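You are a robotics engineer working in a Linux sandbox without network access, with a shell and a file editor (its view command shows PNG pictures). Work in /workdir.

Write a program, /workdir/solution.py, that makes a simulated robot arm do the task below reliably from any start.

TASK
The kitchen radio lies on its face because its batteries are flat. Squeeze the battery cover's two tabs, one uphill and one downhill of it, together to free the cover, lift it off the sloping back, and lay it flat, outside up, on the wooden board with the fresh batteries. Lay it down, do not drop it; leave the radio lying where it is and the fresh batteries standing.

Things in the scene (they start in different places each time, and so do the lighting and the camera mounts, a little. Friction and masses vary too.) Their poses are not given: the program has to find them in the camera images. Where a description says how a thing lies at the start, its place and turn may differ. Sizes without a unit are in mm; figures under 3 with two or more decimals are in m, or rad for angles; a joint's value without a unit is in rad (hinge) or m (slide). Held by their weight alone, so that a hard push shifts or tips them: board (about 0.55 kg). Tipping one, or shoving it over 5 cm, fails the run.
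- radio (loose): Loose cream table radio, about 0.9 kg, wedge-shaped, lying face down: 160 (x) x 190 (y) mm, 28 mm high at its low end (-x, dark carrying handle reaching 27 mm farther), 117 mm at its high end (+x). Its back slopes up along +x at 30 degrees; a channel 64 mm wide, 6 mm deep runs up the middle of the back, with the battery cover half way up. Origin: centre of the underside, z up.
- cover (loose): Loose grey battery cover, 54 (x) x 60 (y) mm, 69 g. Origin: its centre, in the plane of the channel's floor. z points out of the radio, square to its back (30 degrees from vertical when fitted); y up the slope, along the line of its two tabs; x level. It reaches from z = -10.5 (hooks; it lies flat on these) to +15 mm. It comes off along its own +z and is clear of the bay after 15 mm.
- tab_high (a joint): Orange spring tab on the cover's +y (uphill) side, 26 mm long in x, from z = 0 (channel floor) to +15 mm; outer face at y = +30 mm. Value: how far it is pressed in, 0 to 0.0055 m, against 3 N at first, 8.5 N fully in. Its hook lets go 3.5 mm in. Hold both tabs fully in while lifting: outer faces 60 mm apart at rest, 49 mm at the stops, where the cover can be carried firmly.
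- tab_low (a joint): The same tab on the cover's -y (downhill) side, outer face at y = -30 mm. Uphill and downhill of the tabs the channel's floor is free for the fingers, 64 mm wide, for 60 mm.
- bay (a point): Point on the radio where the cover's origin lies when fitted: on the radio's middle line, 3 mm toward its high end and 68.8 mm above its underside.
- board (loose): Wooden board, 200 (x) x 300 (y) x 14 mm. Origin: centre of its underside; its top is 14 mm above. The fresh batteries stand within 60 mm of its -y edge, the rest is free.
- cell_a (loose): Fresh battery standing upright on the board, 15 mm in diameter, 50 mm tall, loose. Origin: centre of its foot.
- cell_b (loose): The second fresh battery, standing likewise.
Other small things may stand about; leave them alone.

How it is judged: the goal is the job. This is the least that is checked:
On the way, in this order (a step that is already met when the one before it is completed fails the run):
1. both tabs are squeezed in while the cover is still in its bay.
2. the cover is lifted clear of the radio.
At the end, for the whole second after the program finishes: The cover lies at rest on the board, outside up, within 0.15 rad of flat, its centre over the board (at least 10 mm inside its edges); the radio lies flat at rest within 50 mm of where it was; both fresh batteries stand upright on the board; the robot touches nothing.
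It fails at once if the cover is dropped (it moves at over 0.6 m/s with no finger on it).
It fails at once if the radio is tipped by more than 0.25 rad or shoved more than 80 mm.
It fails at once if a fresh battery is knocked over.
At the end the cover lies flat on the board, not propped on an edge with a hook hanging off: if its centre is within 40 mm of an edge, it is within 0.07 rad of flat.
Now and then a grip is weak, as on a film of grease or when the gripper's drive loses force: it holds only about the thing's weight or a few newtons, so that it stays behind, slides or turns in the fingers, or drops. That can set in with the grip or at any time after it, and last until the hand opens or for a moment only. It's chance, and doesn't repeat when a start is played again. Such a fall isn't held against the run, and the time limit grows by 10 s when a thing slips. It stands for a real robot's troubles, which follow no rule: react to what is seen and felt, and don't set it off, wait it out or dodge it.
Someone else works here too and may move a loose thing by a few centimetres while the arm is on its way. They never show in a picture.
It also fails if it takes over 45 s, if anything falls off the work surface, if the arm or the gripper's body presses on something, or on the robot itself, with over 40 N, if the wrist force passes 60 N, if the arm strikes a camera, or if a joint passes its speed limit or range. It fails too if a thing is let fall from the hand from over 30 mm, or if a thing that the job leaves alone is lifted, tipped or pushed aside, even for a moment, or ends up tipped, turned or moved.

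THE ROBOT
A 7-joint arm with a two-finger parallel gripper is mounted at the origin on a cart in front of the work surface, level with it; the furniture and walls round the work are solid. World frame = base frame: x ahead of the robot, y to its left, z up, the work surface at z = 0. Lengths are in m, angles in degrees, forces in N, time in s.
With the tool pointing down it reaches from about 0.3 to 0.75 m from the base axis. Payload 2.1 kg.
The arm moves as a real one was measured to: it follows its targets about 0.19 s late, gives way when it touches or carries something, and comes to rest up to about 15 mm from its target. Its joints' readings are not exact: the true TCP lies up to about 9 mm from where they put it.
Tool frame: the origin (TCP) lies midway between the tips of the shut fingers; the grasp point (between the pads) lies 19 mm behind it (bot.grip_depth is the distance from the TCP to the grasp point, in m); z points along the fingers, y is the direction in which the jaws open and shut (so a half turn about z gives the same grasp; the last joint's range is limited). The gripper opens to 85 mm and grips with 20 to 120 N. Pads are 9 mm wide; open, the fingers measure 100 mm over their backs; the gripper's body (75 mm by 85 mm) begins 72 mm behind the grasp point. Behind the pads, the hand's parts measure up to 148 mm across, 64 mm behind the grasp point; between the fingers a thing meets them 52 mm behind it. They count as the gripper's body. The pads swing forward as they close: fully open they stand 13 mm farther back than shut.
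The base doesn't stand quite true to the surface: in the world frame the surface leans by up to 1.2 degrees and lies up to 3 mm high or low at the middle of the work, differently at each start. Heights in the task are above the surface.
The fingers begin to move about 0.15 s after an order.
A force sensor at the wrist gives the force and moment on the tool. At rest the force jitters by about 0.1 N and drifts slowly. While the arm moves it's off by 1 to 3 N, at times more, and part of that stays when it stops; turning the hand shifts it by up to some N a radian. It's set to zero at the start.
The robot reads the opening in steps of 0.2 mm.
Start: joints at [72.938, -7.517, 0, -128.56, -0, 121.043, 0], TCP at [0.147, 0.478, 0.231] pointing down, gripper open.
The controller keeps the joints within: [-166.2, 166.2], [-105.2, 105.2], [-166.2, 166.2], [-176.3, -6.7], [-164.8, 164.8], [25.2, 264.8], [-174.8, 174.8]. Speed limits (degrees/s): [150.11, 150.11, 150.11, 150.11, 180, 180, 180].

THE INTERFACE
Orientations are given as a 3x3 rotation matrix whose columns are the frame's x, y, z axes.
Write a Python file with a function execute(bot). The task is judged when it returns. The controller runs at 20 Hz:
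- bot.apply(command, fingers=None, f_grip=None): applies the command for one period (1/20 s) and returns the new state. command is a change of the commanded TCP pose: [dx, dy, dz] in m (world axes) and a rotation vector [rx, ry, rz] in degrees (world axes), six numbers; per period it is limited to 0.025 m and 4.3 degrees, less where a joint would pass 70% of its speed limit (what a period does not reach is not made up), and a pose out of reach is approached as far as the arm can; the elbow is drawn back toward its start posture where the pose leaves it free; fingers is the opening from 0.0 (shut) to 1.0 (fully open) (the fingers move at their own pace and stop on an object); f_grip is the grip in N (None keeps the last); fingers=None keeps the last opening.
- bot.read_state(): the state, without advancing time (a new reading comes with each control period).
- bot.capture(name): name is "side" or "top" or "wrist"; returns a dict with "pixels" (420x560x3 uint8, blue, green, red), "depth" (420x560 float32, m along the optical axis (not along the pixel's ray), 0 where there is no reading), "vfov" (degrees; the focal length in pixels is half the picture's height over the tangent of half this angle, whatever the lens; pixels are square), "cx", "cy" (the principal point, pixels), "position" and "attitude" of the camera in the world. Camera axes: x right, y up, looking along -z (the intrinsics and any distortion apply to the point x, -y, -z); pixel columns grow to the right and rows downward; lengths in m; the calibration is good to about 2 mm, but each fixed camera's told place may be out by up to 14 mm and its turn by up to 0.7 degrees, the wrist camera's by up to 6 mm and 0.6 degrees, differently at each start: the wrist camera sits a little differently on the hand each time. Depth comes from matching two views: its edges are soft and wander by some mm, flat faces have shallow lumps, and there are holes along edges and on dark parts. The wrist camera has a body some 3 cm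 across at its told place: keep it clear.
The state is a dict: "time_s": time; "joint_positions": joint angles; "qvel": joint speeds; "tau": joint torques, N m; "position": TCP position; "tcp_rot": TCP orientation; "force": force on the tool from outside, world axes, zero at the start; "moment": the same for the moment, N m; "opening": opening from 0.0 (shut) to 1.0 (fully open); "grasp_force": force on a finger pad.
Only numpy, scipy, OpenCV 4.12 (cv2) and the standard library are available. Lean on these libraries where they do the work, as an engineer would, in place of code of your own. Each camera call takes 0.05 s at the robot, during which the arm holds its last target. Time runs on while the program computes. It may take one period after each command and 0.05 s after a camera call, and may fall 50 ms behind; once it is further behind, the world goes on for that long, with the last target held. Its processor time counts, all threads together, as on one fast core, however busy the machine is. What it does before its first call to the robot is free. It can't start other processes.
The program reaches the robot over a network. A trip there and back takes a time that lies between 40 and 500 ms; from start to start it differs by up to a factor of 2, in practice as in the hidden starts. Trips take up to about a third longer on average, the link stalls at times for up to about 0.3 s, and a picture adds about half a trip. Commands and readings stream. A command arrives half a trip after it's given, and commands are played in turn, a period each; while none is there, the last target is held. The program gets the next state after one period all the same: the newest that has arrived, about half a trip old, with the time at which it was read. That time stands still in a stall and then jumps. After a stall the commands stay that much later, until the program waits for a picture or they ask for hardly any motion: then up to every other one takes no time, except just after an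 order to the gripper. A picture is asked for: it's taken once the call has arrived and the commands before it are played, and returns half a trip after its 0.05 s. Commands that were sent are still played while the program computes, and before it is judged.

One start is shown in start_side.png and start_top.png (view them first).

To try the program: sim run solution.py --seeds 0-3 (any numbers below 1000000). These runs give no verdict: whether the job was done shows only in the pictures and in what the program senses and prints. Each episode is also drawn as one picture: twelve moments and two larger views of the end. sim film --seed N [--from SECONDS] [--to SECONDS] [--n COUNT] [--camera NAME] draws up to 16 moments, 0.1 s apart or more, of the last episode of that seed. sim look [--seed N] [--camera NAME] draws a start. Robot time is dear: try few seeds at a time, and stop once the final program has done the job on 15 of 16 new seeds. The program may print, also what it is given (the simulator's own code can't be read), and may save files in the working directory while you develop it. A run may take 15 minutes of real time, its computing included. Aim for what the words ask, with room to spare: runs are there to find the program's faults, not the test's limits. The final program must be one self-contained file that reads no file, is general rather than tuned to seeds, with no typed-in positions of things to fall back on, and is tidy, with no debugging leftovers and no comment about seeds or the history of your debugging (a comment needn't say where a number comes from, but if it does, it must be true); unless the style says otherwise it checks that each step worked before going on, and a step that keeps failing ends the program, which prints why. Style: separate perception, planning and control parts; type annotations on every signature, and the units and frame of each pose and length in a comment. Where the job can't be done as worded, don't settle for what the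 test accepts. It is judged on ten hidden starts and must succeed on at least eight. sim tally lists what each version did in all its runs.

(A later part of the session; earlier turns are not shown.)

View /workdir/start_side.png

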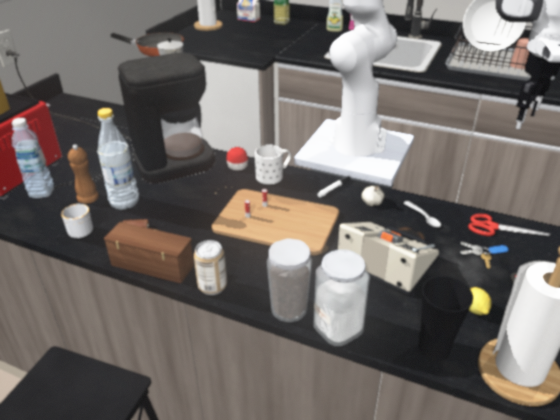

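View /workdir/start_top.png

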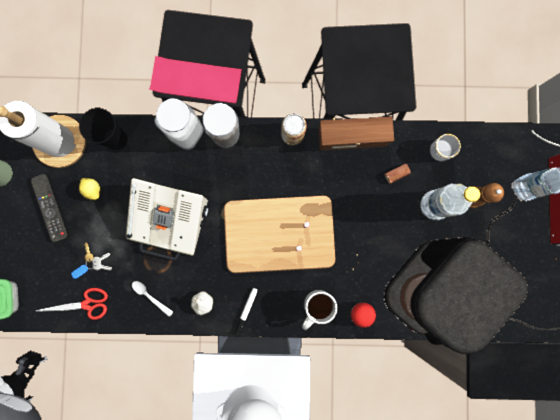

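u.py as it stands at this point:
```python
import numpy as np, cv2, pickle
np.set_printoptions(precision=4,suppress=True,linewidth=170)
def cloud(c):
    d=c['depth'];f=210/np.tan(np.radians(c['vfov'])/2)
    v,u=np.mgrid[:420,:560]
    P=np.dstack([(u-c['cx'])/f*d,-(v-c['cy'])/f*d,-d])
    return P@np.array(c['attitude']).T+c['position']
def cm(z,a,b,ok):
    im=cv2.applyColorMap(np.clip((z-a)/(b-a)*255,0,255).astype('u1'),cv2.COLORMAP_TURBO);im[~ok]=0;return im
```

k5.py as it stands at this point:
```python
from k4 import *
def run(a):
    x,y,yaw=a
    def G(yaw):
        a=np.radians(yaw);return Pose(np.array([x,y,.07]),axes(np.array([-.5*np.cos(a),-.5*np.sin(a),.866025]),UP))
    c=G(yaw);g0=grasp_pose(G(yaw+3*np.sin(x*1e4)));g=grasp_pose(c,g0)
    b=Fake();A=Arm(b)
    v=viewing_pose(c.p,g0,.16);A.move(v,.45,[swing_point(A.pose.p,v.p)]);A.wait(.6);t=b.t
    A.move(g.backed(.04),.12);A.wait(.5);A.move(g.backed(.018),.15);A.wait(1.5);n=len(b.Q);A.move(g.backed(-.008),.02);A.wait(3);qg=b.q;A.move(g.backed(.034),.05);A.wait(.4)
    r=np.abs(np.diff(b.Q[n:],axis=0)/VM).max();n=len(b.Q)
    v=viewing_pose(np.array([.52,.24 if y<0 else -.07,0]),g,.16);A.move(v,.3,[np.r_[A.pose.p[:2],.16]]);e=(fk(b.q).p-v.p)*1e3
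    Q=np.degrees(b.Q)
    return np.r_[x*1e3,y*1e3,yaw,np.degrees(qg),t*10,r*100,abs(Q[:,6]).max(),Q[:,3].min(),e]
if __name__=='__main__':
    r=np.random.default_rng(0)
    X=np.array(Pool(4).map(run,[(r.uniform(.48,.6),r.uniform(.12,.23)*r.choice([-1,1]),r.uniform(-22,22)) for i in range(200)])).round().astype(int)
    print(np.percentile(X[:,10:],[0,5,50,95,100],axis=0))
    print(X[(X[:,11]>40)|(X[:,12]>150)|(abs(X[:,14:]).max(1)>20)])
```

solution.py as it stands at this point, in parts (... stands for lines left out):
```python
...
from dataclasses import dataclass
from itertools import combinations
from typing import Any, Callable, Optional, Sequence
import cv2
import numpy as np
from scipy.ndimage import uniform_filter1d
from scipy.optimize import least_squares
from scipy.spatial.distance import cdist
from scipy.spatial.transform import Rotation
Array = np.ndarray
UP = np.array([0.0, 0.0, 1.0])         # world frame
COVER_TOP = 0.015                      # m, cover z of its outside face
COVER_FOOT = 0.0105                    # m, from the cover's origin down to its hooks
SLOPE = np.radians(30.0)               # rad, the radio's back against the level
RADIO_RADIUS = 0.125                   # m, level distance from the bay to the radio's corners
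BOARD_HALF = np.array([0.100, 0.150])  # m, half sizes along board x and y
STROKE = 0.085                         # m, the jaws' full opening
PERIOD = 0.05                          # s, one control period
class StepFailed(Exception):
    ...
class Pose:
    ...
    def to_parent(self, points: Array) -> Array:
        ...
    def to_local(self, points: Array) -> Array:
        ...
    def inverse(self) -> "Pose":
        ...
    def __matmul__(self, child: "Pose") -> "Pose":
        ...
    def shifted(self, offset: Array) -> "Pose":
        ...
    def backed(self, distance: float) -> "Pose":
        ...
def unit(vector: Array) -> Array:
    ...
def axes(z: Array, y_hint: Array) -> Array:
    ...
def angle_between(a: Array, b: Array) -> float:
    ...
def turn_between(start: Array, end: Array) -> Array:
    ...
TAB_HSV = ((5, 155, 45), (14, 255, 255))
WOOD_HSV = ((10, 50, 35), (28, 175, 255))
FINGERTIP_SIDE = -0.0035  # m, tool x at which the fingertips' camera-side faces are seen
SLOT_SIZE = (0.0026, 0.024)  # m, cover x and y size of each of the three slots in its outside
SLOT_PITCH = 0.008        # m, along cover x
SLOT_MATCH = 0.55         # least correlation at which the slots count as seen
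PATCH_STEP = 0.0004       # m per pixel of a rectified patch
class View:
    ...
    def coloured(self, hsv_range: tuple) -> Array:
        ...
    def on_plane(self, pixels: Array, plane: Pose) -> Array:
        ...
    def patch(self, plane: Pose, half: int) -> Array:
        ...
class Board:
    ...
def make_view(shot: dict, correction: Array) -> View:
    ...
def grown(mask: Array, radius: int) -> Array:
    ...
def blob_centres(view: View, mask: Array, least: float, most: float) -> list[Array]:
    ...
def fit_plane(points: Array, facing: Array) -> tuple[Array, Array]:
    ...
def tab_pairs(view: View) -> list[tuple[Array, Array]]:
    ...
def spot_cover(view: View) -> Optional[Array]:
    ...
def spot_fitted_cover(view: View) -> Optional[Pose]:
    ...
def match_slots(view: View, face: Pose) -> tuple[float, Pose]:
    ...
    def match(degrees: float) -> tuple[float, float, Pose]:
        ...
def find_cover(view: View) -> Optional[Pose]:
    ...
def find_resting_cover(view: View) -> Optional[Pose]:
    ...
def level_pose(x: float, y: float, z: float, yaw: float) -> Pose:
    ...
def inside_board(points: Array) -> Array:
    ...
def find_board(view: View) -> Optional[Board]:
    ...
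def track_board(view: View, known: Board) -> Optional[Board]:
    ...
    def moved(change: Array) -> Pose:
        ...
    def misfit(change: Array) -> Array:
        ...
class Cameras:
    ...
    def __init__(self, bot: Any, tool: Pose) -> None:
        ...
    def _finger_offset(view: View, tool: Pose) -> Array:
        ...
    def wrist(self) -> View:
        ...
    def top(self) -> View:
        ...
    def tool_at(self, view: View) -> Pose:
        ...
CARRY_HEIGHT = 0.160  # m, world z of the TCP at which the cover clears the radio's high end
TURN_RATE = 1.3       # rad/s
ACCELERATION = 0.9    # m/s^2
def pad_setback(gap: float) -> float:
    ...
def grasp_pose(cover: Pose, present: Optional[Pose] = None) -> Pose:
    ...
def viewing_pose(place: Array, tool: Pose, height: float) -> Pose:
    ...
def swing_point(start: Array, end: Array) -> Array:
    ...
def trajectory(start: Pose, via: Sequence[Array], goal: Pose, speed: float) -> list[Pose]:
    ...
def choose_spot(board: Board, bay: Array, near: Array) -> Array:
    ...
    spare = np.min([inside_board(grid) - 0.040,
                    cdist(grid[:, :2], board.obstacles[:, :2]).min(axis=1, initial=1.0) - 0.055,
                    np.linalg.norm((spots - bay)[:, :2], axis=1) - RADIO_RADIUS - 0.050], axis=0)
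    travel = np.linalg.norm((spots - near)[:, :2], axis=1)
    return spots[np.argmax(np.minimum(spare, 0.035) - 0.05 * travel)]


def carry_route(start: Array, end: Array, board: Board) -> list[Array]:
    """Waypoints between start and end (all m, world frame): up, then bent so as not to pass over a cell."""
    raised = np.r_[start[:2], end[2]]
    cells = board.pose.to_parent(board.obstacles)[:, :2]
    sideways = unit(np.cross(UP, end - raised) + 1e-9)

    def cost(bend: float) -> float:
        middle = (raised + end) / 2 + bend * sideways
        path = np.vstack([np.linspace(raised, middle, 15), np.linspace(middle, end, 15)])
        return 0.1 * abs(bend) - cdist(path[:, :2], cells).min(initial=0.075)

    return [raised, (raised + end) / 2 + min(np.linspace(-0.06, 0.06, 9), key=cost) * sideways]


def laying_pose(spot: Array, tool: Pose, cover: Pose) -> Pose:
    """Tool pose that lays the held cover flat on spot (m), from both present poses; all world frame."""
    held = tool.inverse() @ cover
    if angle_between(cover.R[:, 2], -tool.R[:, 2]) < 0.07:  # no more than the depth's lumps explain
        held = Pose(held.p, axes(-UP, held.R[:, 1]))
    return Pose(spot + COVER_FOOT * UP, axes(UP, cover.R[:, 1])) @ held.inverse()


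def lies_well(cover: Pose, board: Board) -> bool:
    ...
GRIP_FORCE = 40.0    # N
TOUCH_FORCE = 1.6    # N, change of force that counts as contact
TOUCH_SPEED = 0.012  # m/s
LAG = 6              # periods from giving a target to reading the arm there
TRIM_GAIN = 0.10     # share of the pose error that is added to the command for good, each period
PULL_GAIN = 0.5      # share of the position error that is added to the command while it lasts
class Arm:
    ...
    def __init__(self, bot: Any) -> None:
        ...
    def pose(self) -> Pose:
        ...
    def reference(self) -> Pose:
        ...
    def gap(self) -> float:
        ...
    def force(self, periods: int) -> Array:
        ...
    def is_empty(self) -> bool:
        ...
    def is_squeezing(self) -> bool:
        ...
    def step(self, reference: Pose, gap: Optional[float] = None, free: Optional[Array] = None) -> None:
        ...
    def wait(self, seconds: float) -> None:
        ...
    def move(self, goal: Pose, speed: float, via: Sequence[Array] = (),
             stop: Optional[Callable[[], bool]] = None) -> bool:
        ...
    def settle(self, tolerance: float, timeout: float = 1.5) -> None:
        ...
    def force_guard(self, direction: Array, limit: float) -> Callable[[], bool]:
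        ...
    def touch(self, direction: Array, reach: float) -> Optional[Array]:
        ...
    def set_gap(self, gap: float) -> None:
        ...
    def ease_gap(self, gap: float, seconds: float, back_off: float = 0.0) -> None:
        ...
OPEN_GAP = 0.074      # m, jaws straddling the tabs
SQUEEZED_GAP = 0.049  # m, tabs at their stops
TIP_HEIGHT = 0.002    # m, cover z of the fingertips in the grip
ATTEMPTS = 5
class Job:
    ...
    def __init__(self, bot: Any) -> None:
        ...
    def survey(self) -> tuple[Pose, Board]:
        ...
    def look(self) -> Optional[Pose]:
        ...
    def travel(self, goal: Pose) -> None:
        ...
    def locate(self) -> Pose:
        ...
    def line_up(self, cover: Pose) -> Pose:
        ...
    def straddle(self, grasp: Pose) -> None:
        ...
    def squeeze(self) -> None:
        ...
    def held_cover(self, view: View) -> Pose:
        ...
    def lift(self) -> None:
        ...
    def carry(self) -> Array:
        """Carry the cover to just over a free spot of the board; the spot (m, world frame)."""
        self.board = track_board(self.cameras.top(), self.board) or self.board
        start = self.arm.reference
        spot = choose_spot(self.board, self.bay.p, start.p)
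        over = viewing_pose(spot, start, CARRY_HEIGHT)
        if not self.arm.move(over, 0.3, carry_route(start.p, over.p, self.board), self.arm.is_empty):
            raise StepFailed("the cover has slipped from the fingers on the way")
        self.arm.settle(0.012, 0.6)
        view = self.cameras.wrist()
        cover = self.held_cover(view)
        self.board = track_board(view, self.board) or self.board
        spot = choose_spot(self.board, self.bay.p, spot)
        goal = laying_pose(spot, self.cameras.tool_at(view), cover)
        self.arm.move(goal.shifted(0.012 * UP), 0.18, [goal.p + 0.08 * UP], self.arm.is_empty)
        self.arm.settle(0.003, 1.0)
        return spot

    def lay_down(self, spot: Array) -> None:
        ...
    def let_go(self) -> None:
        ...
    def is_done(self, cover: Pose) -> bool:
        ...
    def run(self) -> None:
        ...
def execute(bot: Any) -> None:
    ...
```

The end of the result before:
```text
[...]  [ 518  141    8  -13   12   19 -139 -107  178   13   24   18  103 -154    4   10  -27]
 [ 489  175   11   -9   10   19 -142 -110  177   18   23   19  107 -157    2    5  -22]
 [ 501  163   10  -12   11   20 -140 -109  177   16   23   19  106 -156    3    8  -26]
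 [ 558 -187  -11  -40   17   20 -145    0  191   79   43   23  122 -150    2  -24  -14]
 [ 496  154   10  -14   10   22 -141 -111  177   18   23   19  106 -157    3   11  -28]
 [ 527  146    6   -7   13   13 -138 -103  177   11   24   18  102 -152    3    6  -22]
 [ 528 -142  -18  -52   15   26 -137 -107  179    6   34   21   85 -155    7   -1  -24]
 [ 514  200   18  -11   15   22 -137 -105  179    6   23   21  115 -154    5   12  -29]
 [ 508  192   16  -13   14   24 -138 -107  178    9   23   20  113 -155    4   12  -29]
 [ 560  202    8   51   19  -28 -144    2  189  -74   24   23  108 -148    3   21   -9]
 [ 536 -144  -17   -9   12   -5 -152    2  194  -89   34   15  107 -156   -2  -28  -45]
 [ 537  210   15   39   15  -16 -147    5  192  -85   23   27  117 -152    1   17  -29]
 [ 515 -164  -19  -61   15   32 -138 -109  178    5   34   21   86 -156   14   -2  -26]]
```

```bash
cd /workdir; python3 - <<'E'
s=open('solution.py').read()
def rep(a,b):
    global s
    assert s.count(a)==1,a
    s=s.replace(a,b)
a=s.index('def carry_route');b=s.index('def laying_pose')
s=s[:a]+'''def detour_point(start: Array, end: Array, board: Board) -> Array:
    """A waypoint between start and end (all m, world frame) that avoids passing over a cell."""
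    cells = board.pose.to_parent(board.obstacles)[:, :2]
    sideways = unit(np.cross(UP, end - start) + 1e-9)

    def cost(bend: float) -> float:
        middle = (start + end) / 2 + bend * sideways
        path = np.vstack([np.linspace(start, middle, 15), np.linspace(middle, end, 15)])
        return 0.1 * abs(bend) - cdist(path[:, :2], cells).min(initial=0.075)

    return (start + end) / 2 + min(np.linspace(-0.06, 0.06, 9), key=cost) * sideways


'''+s[b:]
rep('''        if not self.arm.move(over, 0.3, carry_route(start.p, over.p, self.board), self.arm.is_empty):
''','''        raised = start.shifted((CARRY_HEIGHT - start.p[2]) * UP)
        detour = detour_point(raised.p, over.p, self.board)
        if not (self.arm.move(raised, 0.2, stop=self.arm.is_empty)
                and self.arm.move(over, 0.3, [detour], self.arm.is_empty)):
''')
rep("self.arm.settle(0.012, 0.6)","self.arm.settle(0.015)")
open('solution.py','w').write(s)
E
sed -i 's/A.move(v,.3,\[np.r_\[A.pose.p\[:2\],.16\]\]);e=/A.move(A.reference.shifted((.16-A.reference.p[2])*UP),.2);A.move(v,.3);e=/' k5.py; OMP_NUM_THREADS=1 python3 k5.py | head -5;  cat solution.py rec.py > dev.py; sim run dev.py --seeds 7-12
```

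```text
[[  22.      7.     74.   -165.     -1.    -14.    -38.  ]
 [  23.      8.     77.95 -159.      0.      0.    -14.05]
 [  36.     11.    103.   -148.5     0.      0.      0.  ]
 [  44.     21.    130.   -139.95    1.      1.      0.  ]
 [  45.     37.    136.   -138.     10.     16.      0.  ]]
seed 7: ran (28.19 s, 0.16 s of it while the program computed)
  peaks (forces smoothed over 0.04 s; joint_speed as a share of its limit): {'wrist_N': 8.37, 'joint_speed': 0.69}
  printed:
    4.3 look -> [ 517.6 -150.6   71.1] intool [-13.8 -10.   87.5] tilt [-1.1 30.4] -3.7 err [-1.2 -9.9 -1.3] gap 85.0 gf 0 
    8.1 look -> [ 514.4 -150.2   70.3] intool [-2.5  4.3 14.3] tilt [-0.6 -0.2] 0.9 err [-2.4  1.2 -2.7] gap 74.0 gf 0 
    9.4 look -> [ 514.6 -149.8   70.8] intool [-0.2 -0.6 17. ] tilt [-0.7  0.1] -0.3 err [ 0.1 -0.2 -0.7] gap 74.0 gf 0 
    11.0 look -> [ 514.3 -149.9   70.9] intool [-1.4 -1.1 -7. ] tilt [0.6 0.2] -0.2 err [-1.6 -1.2 -4.2] gap 74.0 gf 0 
    12.6 touch -> [ 520.7 -151.2   62.8] err [-0.2  1.5  6.9] gap 74.0 gf 3 
    14.4 straddle -> None err [-0.3 -0.7  0.8] gap 74.0 gf 0 
    15.4 squeeze -> None err [1.2 0.8 3. ] gap 47.2 gf 22 [  17   10  -23 -139  111  178  -16]
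    16.9 held_cover -> [ 487.8 -144.2  109.6] intool [ -3.5   1.7 -12.6] tilt [ 0.4 -0.3] 0.2 err [-2.3 -1.9  3.1] gap 45.9 gf 41 
    20.5 held_cover -> [519.4 223.3 158.8] intool [ 0.3 -3.5  3.1] tilt [-0.3 -0.5] -0.6 err [ 1.2 -9.8  1.9] gap 45.9 gf 41 
    22.4 carry -> [530.7 243.4  23.2] err [-0.1 -0.2 -2.3] gap 45.9 gf 41 
    22.4 held_cover -> [533.2 243.6  43.3] intool [ 0.3 -2.2  1.2] tilt [-0.   0.2] -0.9 err [-0.1 -0.2 -2.3] gap 45.9 gf 41 
    24.3 touch -> [531.1 243.   34.8] err [-1.3  0.   6.5] gap 45.9 gf 41 
    24.3 lay_down -> None err [-1.2  0.2  0. ] gap 45.9 gf 41 [  16   23    8 -120   -5  143  127]
    26.4 look -> [530.3 242.6  33.3] intool [  4.3   6.6 106.9] tilt [0.4 0.1] 0.1 err [1.8 4.1 0.3] gap 74.0 gf 0 
    26.4 is_done -> True err [1.8 4.1 0.3] gap 74.0 gf 0 
    Done: the cover is seen lying flat on the board, outside up.
    rec 41520
seed 8: ran (26.45 s, 0.07 s of it while the program computed)
  peaks (forces smoothed over 0.04 s; joint_speed as a share of its limit): {'wrist_N': 4.23, 'joint_speed': 0.68}
  printed:
    2.5 look -> [529.8 257.6  73.7] intool [-17.9   3.5  86.6] tilt [ -1.7 -28.7] -2.1 err [-2.3 -1.3  0.1] gap 85.0 gf 0 
    6.2 look -> [524.3 257.9  72.5] intool [ 1.  -8.5 12.7] tilt [0.7 0.4] -0.0 err [-0.3 -3.3 -3.6] gap 74.0 gf 0 
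    7.3 look -> [524.2 258.2  72.3] intool [-0.3 -0.5 17.4] tilt [ 0. -0.] -0.2 err [-0.6 -0.3 -0.8] gap 74.0 gf 0 
    8.9 look -> [524.5 257.8  72.2] intool [-0.3 -0.7 -4.7] tilt [-0.6  0.1] 0.1 err [ 0.2 -0.8 -2.3] gap 74.0 gf 0 
    10.4 touch -> [530.5 259.   61.5] err [-0.1 -0.   5.7] gap 74.0 gf 1 
    12.2 straddle -> None err [ 0.2  0.3 -1.1] gap 74.0 gf 0 
    13.2 squeeze -> None err [-0.3 -0.6  2.1] gap 46.1 gf 41 [  33   14  -13 -136  -78  177   -1]
    14.5 held_cover -> [504.6 252.6 108.1] intool [-2.7 -2.2 -9.1] tilt [0.2 0.2] 0.5 err [-1.2 -2.2  2.8] gap 46.1 gf 41 
    18.1 held_cover -> [ 505.9 -117.7  164.2] intool [4.7 6.7 1.2] tilt [-0.4  0.5] 0.5 err [3.9 9.8 5.4] gap 46.1 gf 41 
    19.9 carry -> [ 516.3 -136.1   20.5] err [ 1.1  0.  -0.2] gap 46.1 gf 41 
    19.9 held_cover -> [ 517.9 -137.1   42.5] intool [-0.8  1.4 -2.3] tilt [0.  0.2] 0.7 err [ 1.1  0.  -0.2] gap 46.1 gf 41 
    22.0 touch -> [ 515.2 -135.    26.7] err [-0.7  0.8  7.3] gap 46.1 gf 41 
    22.1 lay_down -> None err [-0.5  0.8 -0. ] gap 46.1 gf 41 [  -7   17   -6 -131    4  148 -119]
    24.6 look -> [ 515.1 -136.    30.5] intool [  0.6  -6.9 113.3] tilt [0.3 1.2] -0.6 err [ 0.8 -4.2  3.8] gap 74.0 gf 0 
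    24.6 is_done -> True err [ 0.8 -4.2  3.8] gap 74.0 gf 0 
    Done: the cover is seen lying flat on the board, outside up.
    rec 41794
seed 9: ran (26.05 s, 0.11 s of it while the program computed)
  peaks (forces smoothed over 0.04 s; joint_speed as a share of its limit): {'wrist_N': 6.65, 'joint_speed': 0.68}
  printed:
    3.8 look -> [ 553.6 -144.2   72.4] intool [-8.7  2.1 86.2] tilt [ 0.1 29.2] 0.3 err [  0.2 -10.1  -1.5] gap 85.0 gf 0 
    7.4 look -> [ 550.2 -144.7   71.3] intool [-2.3  5.3 15.2] tilt [-0.6 -0.3] -0.1 err [-2.2  1.8 -2.1] gap 74.0 gf 0 
    8.4 look -> [ 550.3 -144.8   71.2] intool [-0.4  0.4 17.2] tilt [0.  0.1] 0.9 err [-0.5  0.5 -0.9] gap 74.0 gf 0 
    9.9 look -> [ 549.9 -144.8   71.1] intool [-1.1  0.3 -4.2] tilt [-0.1  0.1] -0.6 err [-1.  -0.1 -1.6] gap 74.0 gf 0 
    11.2 touch -> [ 555.4 -144.    61.5] err [-0.   0.1  4.8] gap 74.0 gf 4 
    13.1 straddle -> None err [-0.7 -0.1 -0.9] gap 74.0 gf 0 
    14.1 squeeze -> None err [-1.1  0.3  2.4] gap 46.1 gf 41 [ -15   11    4 -138   78  171   -7]
    15.4 held_cover -> [ 529.4 -145.5  105.9] intool [-2.9  1.1 -7.2] tilt [ 0.2 -0.2] -0.7 err [-0.6  0.6  2.5] gap 46.1 gf 41 
    18.4 held_cover -> [471.6 106.2 161.2] intool [ 0.5 -3.9  2.7] tilt [ 0.2 -0.6] -0.5 err [ 6.3 -6.4  3.9] gap 46.1 gf 41 
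    20.3 carry -> [462.2 118.6  16.5] err [ 0.9  1.5 -0. ] gap 46.1 gf 41 
    20.3 held_cover -> [464.9 119.9  39. ] intool [-1.3 -0.8 -1. ] tilt [0.  0.3] -1.0 err [ 0.9  1.5 -0. ] gap 46.1 gf 41 
    22.1 touch -> [462.5 116.3  25.6] err [-1.  -0.6  6.2] gap 46.1 gf 42 
    22.1 lay_down -> None err [-1.  -0.6  0. ] gap 46.1 gf 42 [   6   10    7 -142   -4  152   97]
    24.3 look -> [461.9 117.3  27. ] intool [ -1.4   7.  113.2] tilt [ 0.3 -1.1] 0.8 err [-0.7  4.3  0.3] gap 74.0 gf 0 
    24.3 is_done -> True err [-0.7  4.3  0.3] gap 74.0 gf 0 
    Done: the cover is seen lying flat on the board, outside up.
    rec 43102
seed 10: ran (25.27 s, 0.06 s of it while the program computed)
  peaks (forces smoothed over 0.04 s; joint_speed as a share of its limit): {'wrist_N': 4.92, 'joint_speed': 0.65}
  printed:
    2.7 look -> [588.5 183.7  71.7] intool [-18.7  10.   85.6] tilt [ -1.8 -29. ] -0.6 err [ 8.8  0.2 -3.1] gap 85.0 gf 0 
    6.7 look -> [585.3 185.7  72.3] intool [-4.5 -6.6  8.3] tilt [0.2 0.7] -0.2 err [-6.  -3.7 -7.4] gap 74.0 gf 0 
    8.2 look -> [585.2 186.2  72.1] intool [-0.  -0.6 16.9] tilt [ 0.3 -0.1] -0.7 err [-0.3 -0.4 -1.2] gap 74.0 gf 0 
    9.9 look -> [585. 186.  72.] intool [-1.6 -0.8 -4.3] tilt [-0.3 -0.1] -0.5 err [-1.3 -0.5 -1.8] gap 74.0 gf 0 
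    10.8 touch -> [588.5 184.7  66.1] err [ 0.6 -0.3  4. ] gap 74.0 gf 3 
    12.9 straddle -> None err [ 0.2  0.1 -1.3] gap 74.0 gf 0 
    13.9 squeeze -> None err [-1.  -1.1  2.5] gap 45.9 gf 41 [  35   16  -18 -132  -59  169   -3]
    15.2 held_cover -> [565.2 189.5 109.2] intool [-2.4  0.4 -5.5] tilt [-0.2  0.2] 0.1 err [-1.9 -0.8  2. ] gap 45.9 gf 41 
    17.9 held_cover -> [487.6 -77.3 167. ] intool [-5.8  0.6  3.5] tilt [-0.3  0.7] 0.1 err [ 2.5  7.6 10.5] gap 45.9 gf 41 
    19.8 carry -> [ 496.8 -103.9   16.1] err [ 0.4  0.3 -1.8] gap 45.9 gf 41 
    19.8 held_cover -> [ 497.5 -104.6   36.4] intool [-1.1  1.9  3.8] tilt [-0.3  0.1] 0.2 err [ 0.4  0.3 -1.8] gap 45.9 gf 41 
    21.4 touch -> [ 495.6 -101.1   29.3] err [-1.7  1.   4.6] gap 45.9 gf 41 
    21.4 lay_down -> None err [-1.7  0.7 -0. ] gap 45.9 gf 41 [  -3   13   -7 -136    4  150  -94]
    23.5 look -> [ 496.5 -104.2   26.5] intool [ -2.7  -5.9 112.6] tilt [0.1 0.9] 0.2 err [-1.  -4.7 -0.9] gap 74.0 gf 0 
    23.5 is_done -> True err [-1.  -4.7 -0.9] gap 74.0 gf 0 
    Done: the cover is seen lying flat on the board, outside up.
    rec 44185
seed 11: ran (2.04 s)
  peaks (forces smoothed over 0.04 s; joint_speed as a share of its limit): {'wrist_N': 0.05, 'joint_speed': 0.0}
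  printed:
    Gave up: the overhead camera does not show both the cover and the board.
    rec 39539
seed 12: ran (26.62 s)
  peaks (forces smoothed over 0.04 s; joint_speed as a share of its limit): {'wrist_N': 3.69, 'joint_speed': 0.68}
  printed:
    4.3 look -> [ 520.  -199.7   76.3] intool [ -2.4 -13.   82.1] tilt [-2.4 30.3] -3.3 err [-1.3 -9.5 -1.5] gap 85.0 gf 0 
    8.1 look -> [ 516.3 -199.1   75.5] intool [-1.9  7.8 13.8] tilt [-0.4 -0.3] 0.2 err [-1.8  4.2 -3. ] gap 74.0 gf 0 
    9.2 look -> [ 516.2 -198.9   75.4] intool [ 0.3  0.9 17.3] tilt [-0.5  0.1] -0.6 err [ 0.4  0.8 -0.7] gap 74.0 gf 0 
    10.9 look -> [ 516.1 -198.5   75.6] intool [-1.6 -1.1 -7. ] tilt [0.7 0.2] -0.5 err [-1.4 -1.2 -4.1] gap 74.0 gf 0 
    12.5 touch -> [ 522.6 -199.5   63.9] err [ 0.6 -0.4  6.3] gap 74.0 gf 2 
    14.1 straddle -> None err [ 0.   0.2 -0.9] gap 74.0 gf 0 
    15.1 squeeze -> None err [-0.4  1.4  1.6] gap 46.1 gf 41 [   3   12  -15 -137  104  177  -14]
    16.4 held_cover -> [ 495.6 -191.3  106.7] intool [ 0.5  0.3 -7.1] tilt [ 0.1 -0. ] 0.3 err [ 3.  -2.2  2.3] gap 46.1 gf 41 
    19.5 held_cover -> [545.7 103.1 164.1] intool [ 2.4 -3.  -2.2] tilt [-0.4 -0.5] -0.2 err [ 4.  -9.1  2. ] gap 46.1 gf 41 
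    21.2 carry -> [554.1 118.6  18.8] err [ 1.   0.3 -1.1] gap 46.1 gf 41 
    21.2 held_cover -> [556.3 119.4  39.8] intool [ 0.2 -0.8 -3.4] tilt [-0.2  0.3] -0.5 err [ 1.   0.3 -1.1] gap 46.1 gf 41 
    22.8 touch -> [554.5 117.8  26.1] err [-1.2 -0.3  5.3] gap 46.1 gf 41 
    22.9 lay_down -> None err [-1.  -0.2 -0. ] gap 46.1 gf 41 [   5   21    6 -124   -5  145  116]
    25.0 look -> [552.8 117.8  29.5] intool [  2.5   7.9 110.1] tilt [-0.7  0.3] -0.3 err [ 0.9  4.2 -0.4] gap 74.0 gf 0 
    25.0 is_done -> True err [ 0.9  4.2 -0.4] gap 74.0 gf 0 
    Done: the cover is seen lying flat on the board, outside up.
    rec 39146
seed 7 drawn, picture: /workdir/pics/film_19_7.png
seed 8 drawn, picture: /workdir/pics/film_19_8.png
seed 9 drawn, picture: /workdir/pics/film_19_9.png
seed 10 drawn, picture: /workdir/pics/film_19_10.png
seed 12 drawn, picture: /workdir/pics/film_19_12.png
6 run
```

```bash
cd /workdir; cat > a4.py <<'E'
from u import *
from solution import *
import glob
for f in sorted(glob.glob('data/r*.pkl')):
    log,caps=pickle.load(open(f,'rb'));d={n:c for n,c,_,_ in caps[:2]};s=caps[0][2]
    class B:
        def capture(s,n):return d[n]
    C=Cameras(B(),Pose(s['position'],s['tcp_rot']));v=C.top()
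    c=spot_fitted_cover(v);b=find_board(v)
    def px(p):
        q=v.intrinsics@v.camera.to_local(p);return int(q[1]/q[2]),int(q[0]/q[2])
    print(f,C._correction*1e3,c and c.p,b and len(b.obstacles),b and v.hsv[px(b.pose.p)],len(tab_pairs(v)),end=' ')
    if c:
        r,k=px(c.p);h=v.hsv[r-16:r+16,k-12:k+12].reshape(-1,3);h=h[np.argsort(h[:,1])[-60:]];print(h[:,1].min(),np.median(h,0),end='')
    print()
    if '39539' in f:
        o=np.hstack([v.pixels,np.dstack([v.coloured(WOOD_HSV),v.depth==0,v.coloured(TAB_HSV)]).astype('u1')*255]);cv2.imwrite('m.png',cv2.resize(o,None,fx=1.7,fy=1.7))
E
python3 a4.py
```

View /workdir/m.png

```text
data/r10805.pkl [-1.4569 -4.7194 -0.    ] [ 0.509  -0.1579  0.063 ] 3 [ 17 111 233] 2 175 [  9.5 189.  227. ]
data/r39146.pkl [ 1.8031 -1.0029 -0.    ] [ 0.5204 -0.1799  0.0666] 2 [ 20  91 246] 1 168 [ 10.  185.5 232.5]
data/r39539.pkl [-4.0628  1.1566 -0.    ] [0.4862 0.2138 0.0654] None None 1 167 [ 10. 184. 240.]
data/r40853.pkl [ 1.2162 -0.4521 -0.    ] [ 0.4992 -0.187   0.0673] 2 [ 20  86 248] 1 155 [ 10. 177. 232.]
data/r41003.pkl [ 5.1236  0.7498 -0.    ] [ 0.4947 -0.1793  0.0575] 2 [ 21  91 250] 3 166 [ 10. 181. 227.]
data/r41520.pkl [-0.2386 -2.3556 -0.    ] [ 0.5201 -0.1426  0.0617] 2 [ 21  89 248] 1 167 [  9.5 182.5 230. ]
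data/r41707.pkl [-3.5308  0.0392 -0.    ] [0.5259 0.1958 0.0703] 2 [ 20  93 247] 1 159 [ 10. 181. 228.]
data/r41794.pkl [-0.1237 -2.7065 -0.    ] [0.5254 0.2533 0.065 ] 2 [ 23  85 252] 2 167 [ 10. 180. 232.]
data/r43102.pkl [ 0.4023  1.6881 -0.    ] [ 0.5653 -0.1301  0.0679] 2 [ 18 102 239] 1 169 [ 10.  185.5 224.5]
data/r43381.pkl [ 0.1209  1.452  -0.    ] [0.5395 0.1945 0.0601] 2 [ 17 104 235] 1 154 [  9.  175.5 214.5]
data/r44185.pkl [-2.4868 -4.3121 -0.    ] [0.5811 0.1945 0.0626] 1 [ 19  96 244] 1 144 [ 10.  164.  235.5]
data/r44864.pkl [ 1.6921 -0.5771 -0.    ] [0.571 0.22  0.063] 2 [ 19  99 242] 4 173 [ 10.  188.  216.5]
data/r45149.pkl [-1.8362 -4.8985 -0.    ] [ 0.509  -0.1578  0.0626] 2 [ 17 111 233] 1 176 [  9. 189. 227.]
```

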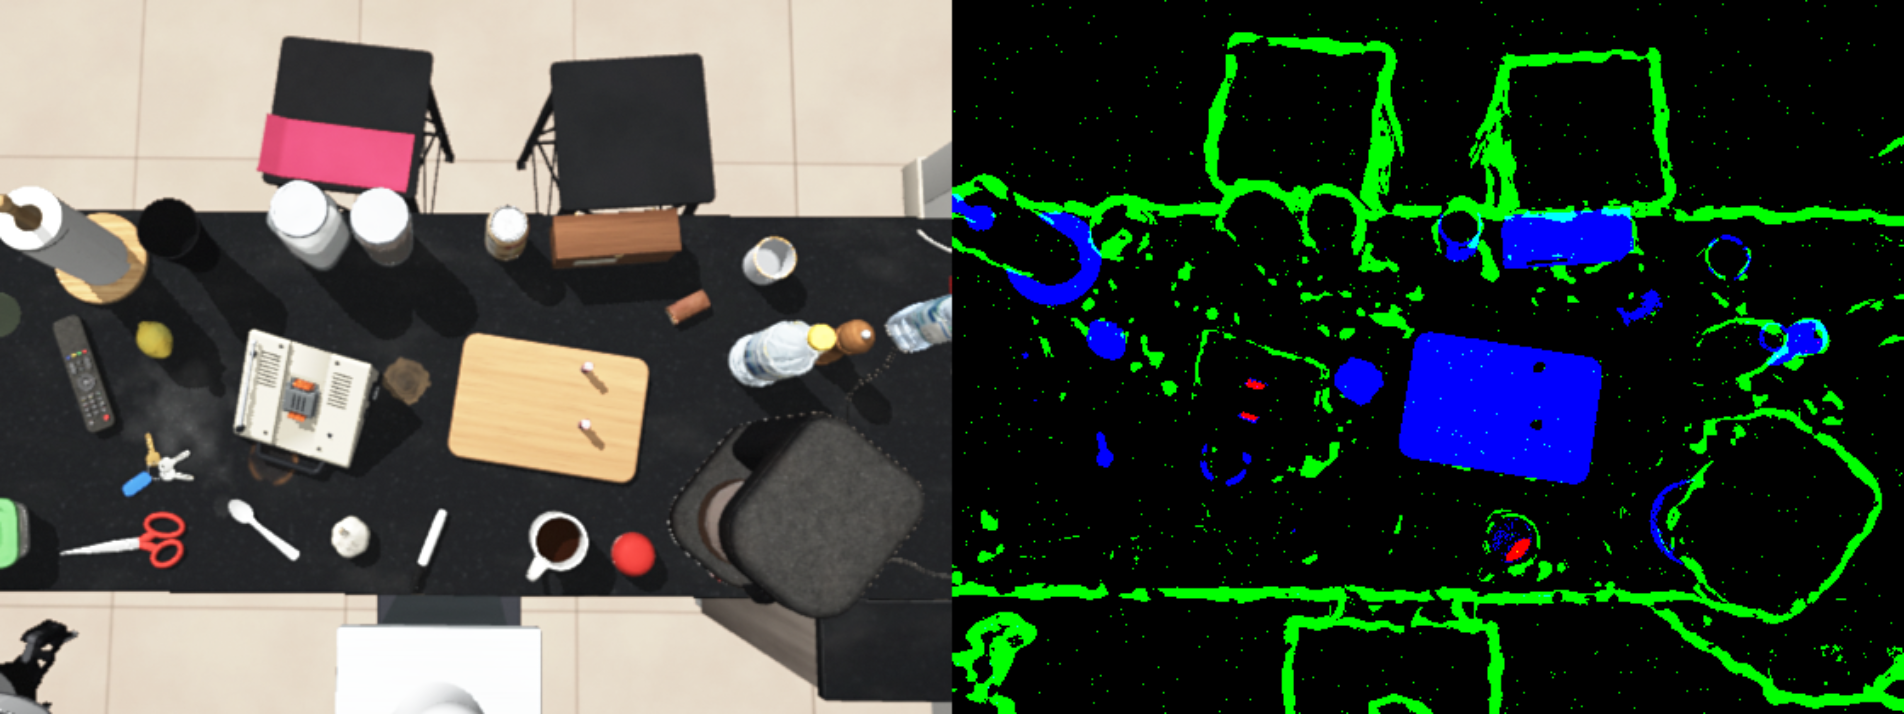

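```bash
cd /workdir; mkdir -p looks; for s in $(seq 100 139); do f=$(sim look --seed $s --camera top | awk '{print $2}'); cp $f looks/$s.png; done
cat > a5.py <<'E'
from u import *
from solution import *
import glob
T=[]
for f in sorted(glob.glob('looks/*.png'))+[0,1]:
    if isinstance(f,int):
        c=pickle.load(open('data/r44185.pkl','rb'))[1][1][1];im=c['pixels'] if f==0 else cm(cloud(c)[...,2],-.02,.06,c['depth']>0)
    else:
        im=cv2.imread(f);h=cv2.cvtColor(im,cv2.COLOR_BGR2HSV)[150:280,95:400];o=[]
        for s in(115,135,155,175):
            n,l,st,_=cv2.connectedComponentsWithStats(cv2.inRange(h,(5,s,45),(14,255,255)));o.append(sorted(st[1:,4].tolist())[::-1][:3])
        w=h[cv2.erode(cv2.inRange(h,(10,45,35),(32,175,255)),np.ones((9,9)))>0];print(f[6:9],o,len(w),np.percentile(w[:,:2],[2,98],axis=0).T.ravel())
    T.append(im[145:290,95:405])
cv2.imwrite('m.png',np.vstack([np.hstack(T[i:i+6]) for i in range(0,42,6)]))
E
python3 a5.py
```

View /workdir/m.png

```text
100 [[204, 46, 35], [80, 39, 33], [31, 27], [1, 1]] 8325 [ 11.  19.  61. 116.]
101 [[162, 71, 67], [60, 45, 34], [37, 31], [27, 24]] 6062 [ 18.  21.  84. 106.]
102 [[50, 36, 26], [42, 29], [34, 26], [11, 9, 1]] 6595 [ 16.  20.  77. 110.]
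103 [[150, 71, 52], [40, 35, 30], [35, 25], [20, 9, 5]] 6379 [22. 24. 62. 89.]
104 [[53, 39, 27], [45, 36], [39, 32], [33, 28]] 6751 [ 17.  20.  80. 110.]
105 [[63, 45, 40], [39, 31, 11], [39, 27], [35, 27]] 6409 [ 17.  22.  83. 107.]
106 [[181, 87, 74], [46, 36, 30], [31, 23], [22, 16]] 6412 [ 15.  22.  82. 117.]
107 [[81, 48, 37], [43, 34, 25], [39, 30], [32, 27]] 6324 [ 17.  20.  92. 113.]
108 [[45, 37, 30], [40, 34], [36, 30], [21, 11, 5]] 6612 [18. 23. 72. 97.]
109 [[124, 108, 52], [38, 34, 15], [37, 27], [20, 6, 4]] 6521 [21. 23. 67. 92.]
110 [[118, 115, 115], [45, 41, 38], [39, 31], [35, 26]] 6301 [ 16.  20.  91. 118.]
111 [[47, 23, 18], [36, 21, 4], [29, 18], [23, 14]] 6617 [ 15.  18.  99. 124.]
112 [[52, 50, 31], [43, 28, 6], [38, 23], [22, 15]] 6266 [16. 23. 71. 97.]
113 [[40, 34, 5], [38, 28], [22, 20, 9], [4, 4, 2]] 6110 [ 17.  22.  77. 100.]
114 [[81, 58, 48], [43, 34, 28], [39, 26, 1], [33, 22]] 6337 [ 19.  22.  82. 105.]
115 [[66, 50, 37], [45, 33, 10], [42, 27], [31, 20]] 7559 [ 13.  21.  64. 110.]
116 [[178, 61, 51], [58, 43, 33], [36, 30], [14, 4, 2]] 9708 [ 11.  20.  66. 111.]
117 [[41, 33, 31], [38, 29, 4], [36, 24], [25, 18]] 6532 [ 16.    21.    82.62 113.  ]
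118 [[146, 47, 43], [51, 36, 29], [35, 24], [17, 13, 3]] 6035 [20. 23. 70. 94.]
119 [[48, 36, 26], [43, 32], [34, 29], [24, 23]] 6227 [ 17.  20.  79. 106.]
120 [[48, 38, 32], [44, 35, 1], [40, 31], [30, 26]] 6358 [ 18.  21.  82. 105.]
121 [[39, 28, 4], [36, 26], [21, 17], []] 6183 [ 17.  20.  71. 104.]
122 [[157, 41, 36], [34, 30, 17], [19, 9, 2], []] 7349 [12.96 22.   59.   98.  ]
123 [[131, 53, 39], [52, 44, 34], [39, 29], [34, 23]] 6529 [ 15.    20.    86.56 121.  ]
124 [[107, 65, 50], [51, 47, 38], [41, 29], [35, 26]] 6454 [ 17.  20.  92. 114.]
125 [[44, 36, 29], [40, 30, 1], [32, 23], [2, 2]] 7262 [ 14.  22.  73. 109.]
126 [[188, 53, 41], [69, 45, 36], [41, 34], [34, 25]] 6491 [ 18.  22.  82. 104.]
127 [[44, 36, 3], [40, 28], [31, 24], [11, 4, 4]] 6566 [ 18.  22.  75. 103.]
128 [[145, 42, 35], [39, 33, 29], [37, 25], [29, 18]] 6196 [ 17.  20.  89. 107.]
129 [[114, 79, 70], [46, 38, 37], [42, 32], [31, 26]] 6682 [ 16.  20.  90. 111.]
130 [[192, 43, 39], [44, 43, 36], [41, 28], [33, 24]] 6409 [ 18.  22.  81. 102.]
131 [[63, 50, 37], [46, 34, 21], [39, 30, 1], [32, 24]] 6462 [ 16.  19.  91. 115.]
132 [[183, 47, 32], [81, 42, 26], [32, 22, 1], [15, 14]] 6297 [ 14.  19.  99. 127.]
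133 [[133, 43, 37], [57, 40, 30], [31, 22, 2], [4]] 6552 [ 15.  19.  83. 118.]
134 [[53, 38, 32], [32, 30, 26], [12], []] 6722 [ 18.  21.  85. 111.]
135 [[114, 46, 37], [53, 41, 33], [33, 27], [11, 3]] 6681 [ 15.   21.   60.6 110. ]
136 [[138, 45, 34], [49, 42, 33], [39, 27], [18, 11, 10]] 6409 [ 16.  23.  74. 100.]
137 [[39, 35, 32], [31, 17, 16], [28, 16, 12], [23, 7, 5]] 6697 [17. 24. 65. 91.]
138 [[39, 32, 32], [30, 27, 1], [15, 13], []] 6185 [ 17.  21.  75. 102.]
139 [[355, 68, 47], [38, 25, 11], [31, 18], [4, 3, 2]] 6210 [ 16.  21.  80. 120.]
```

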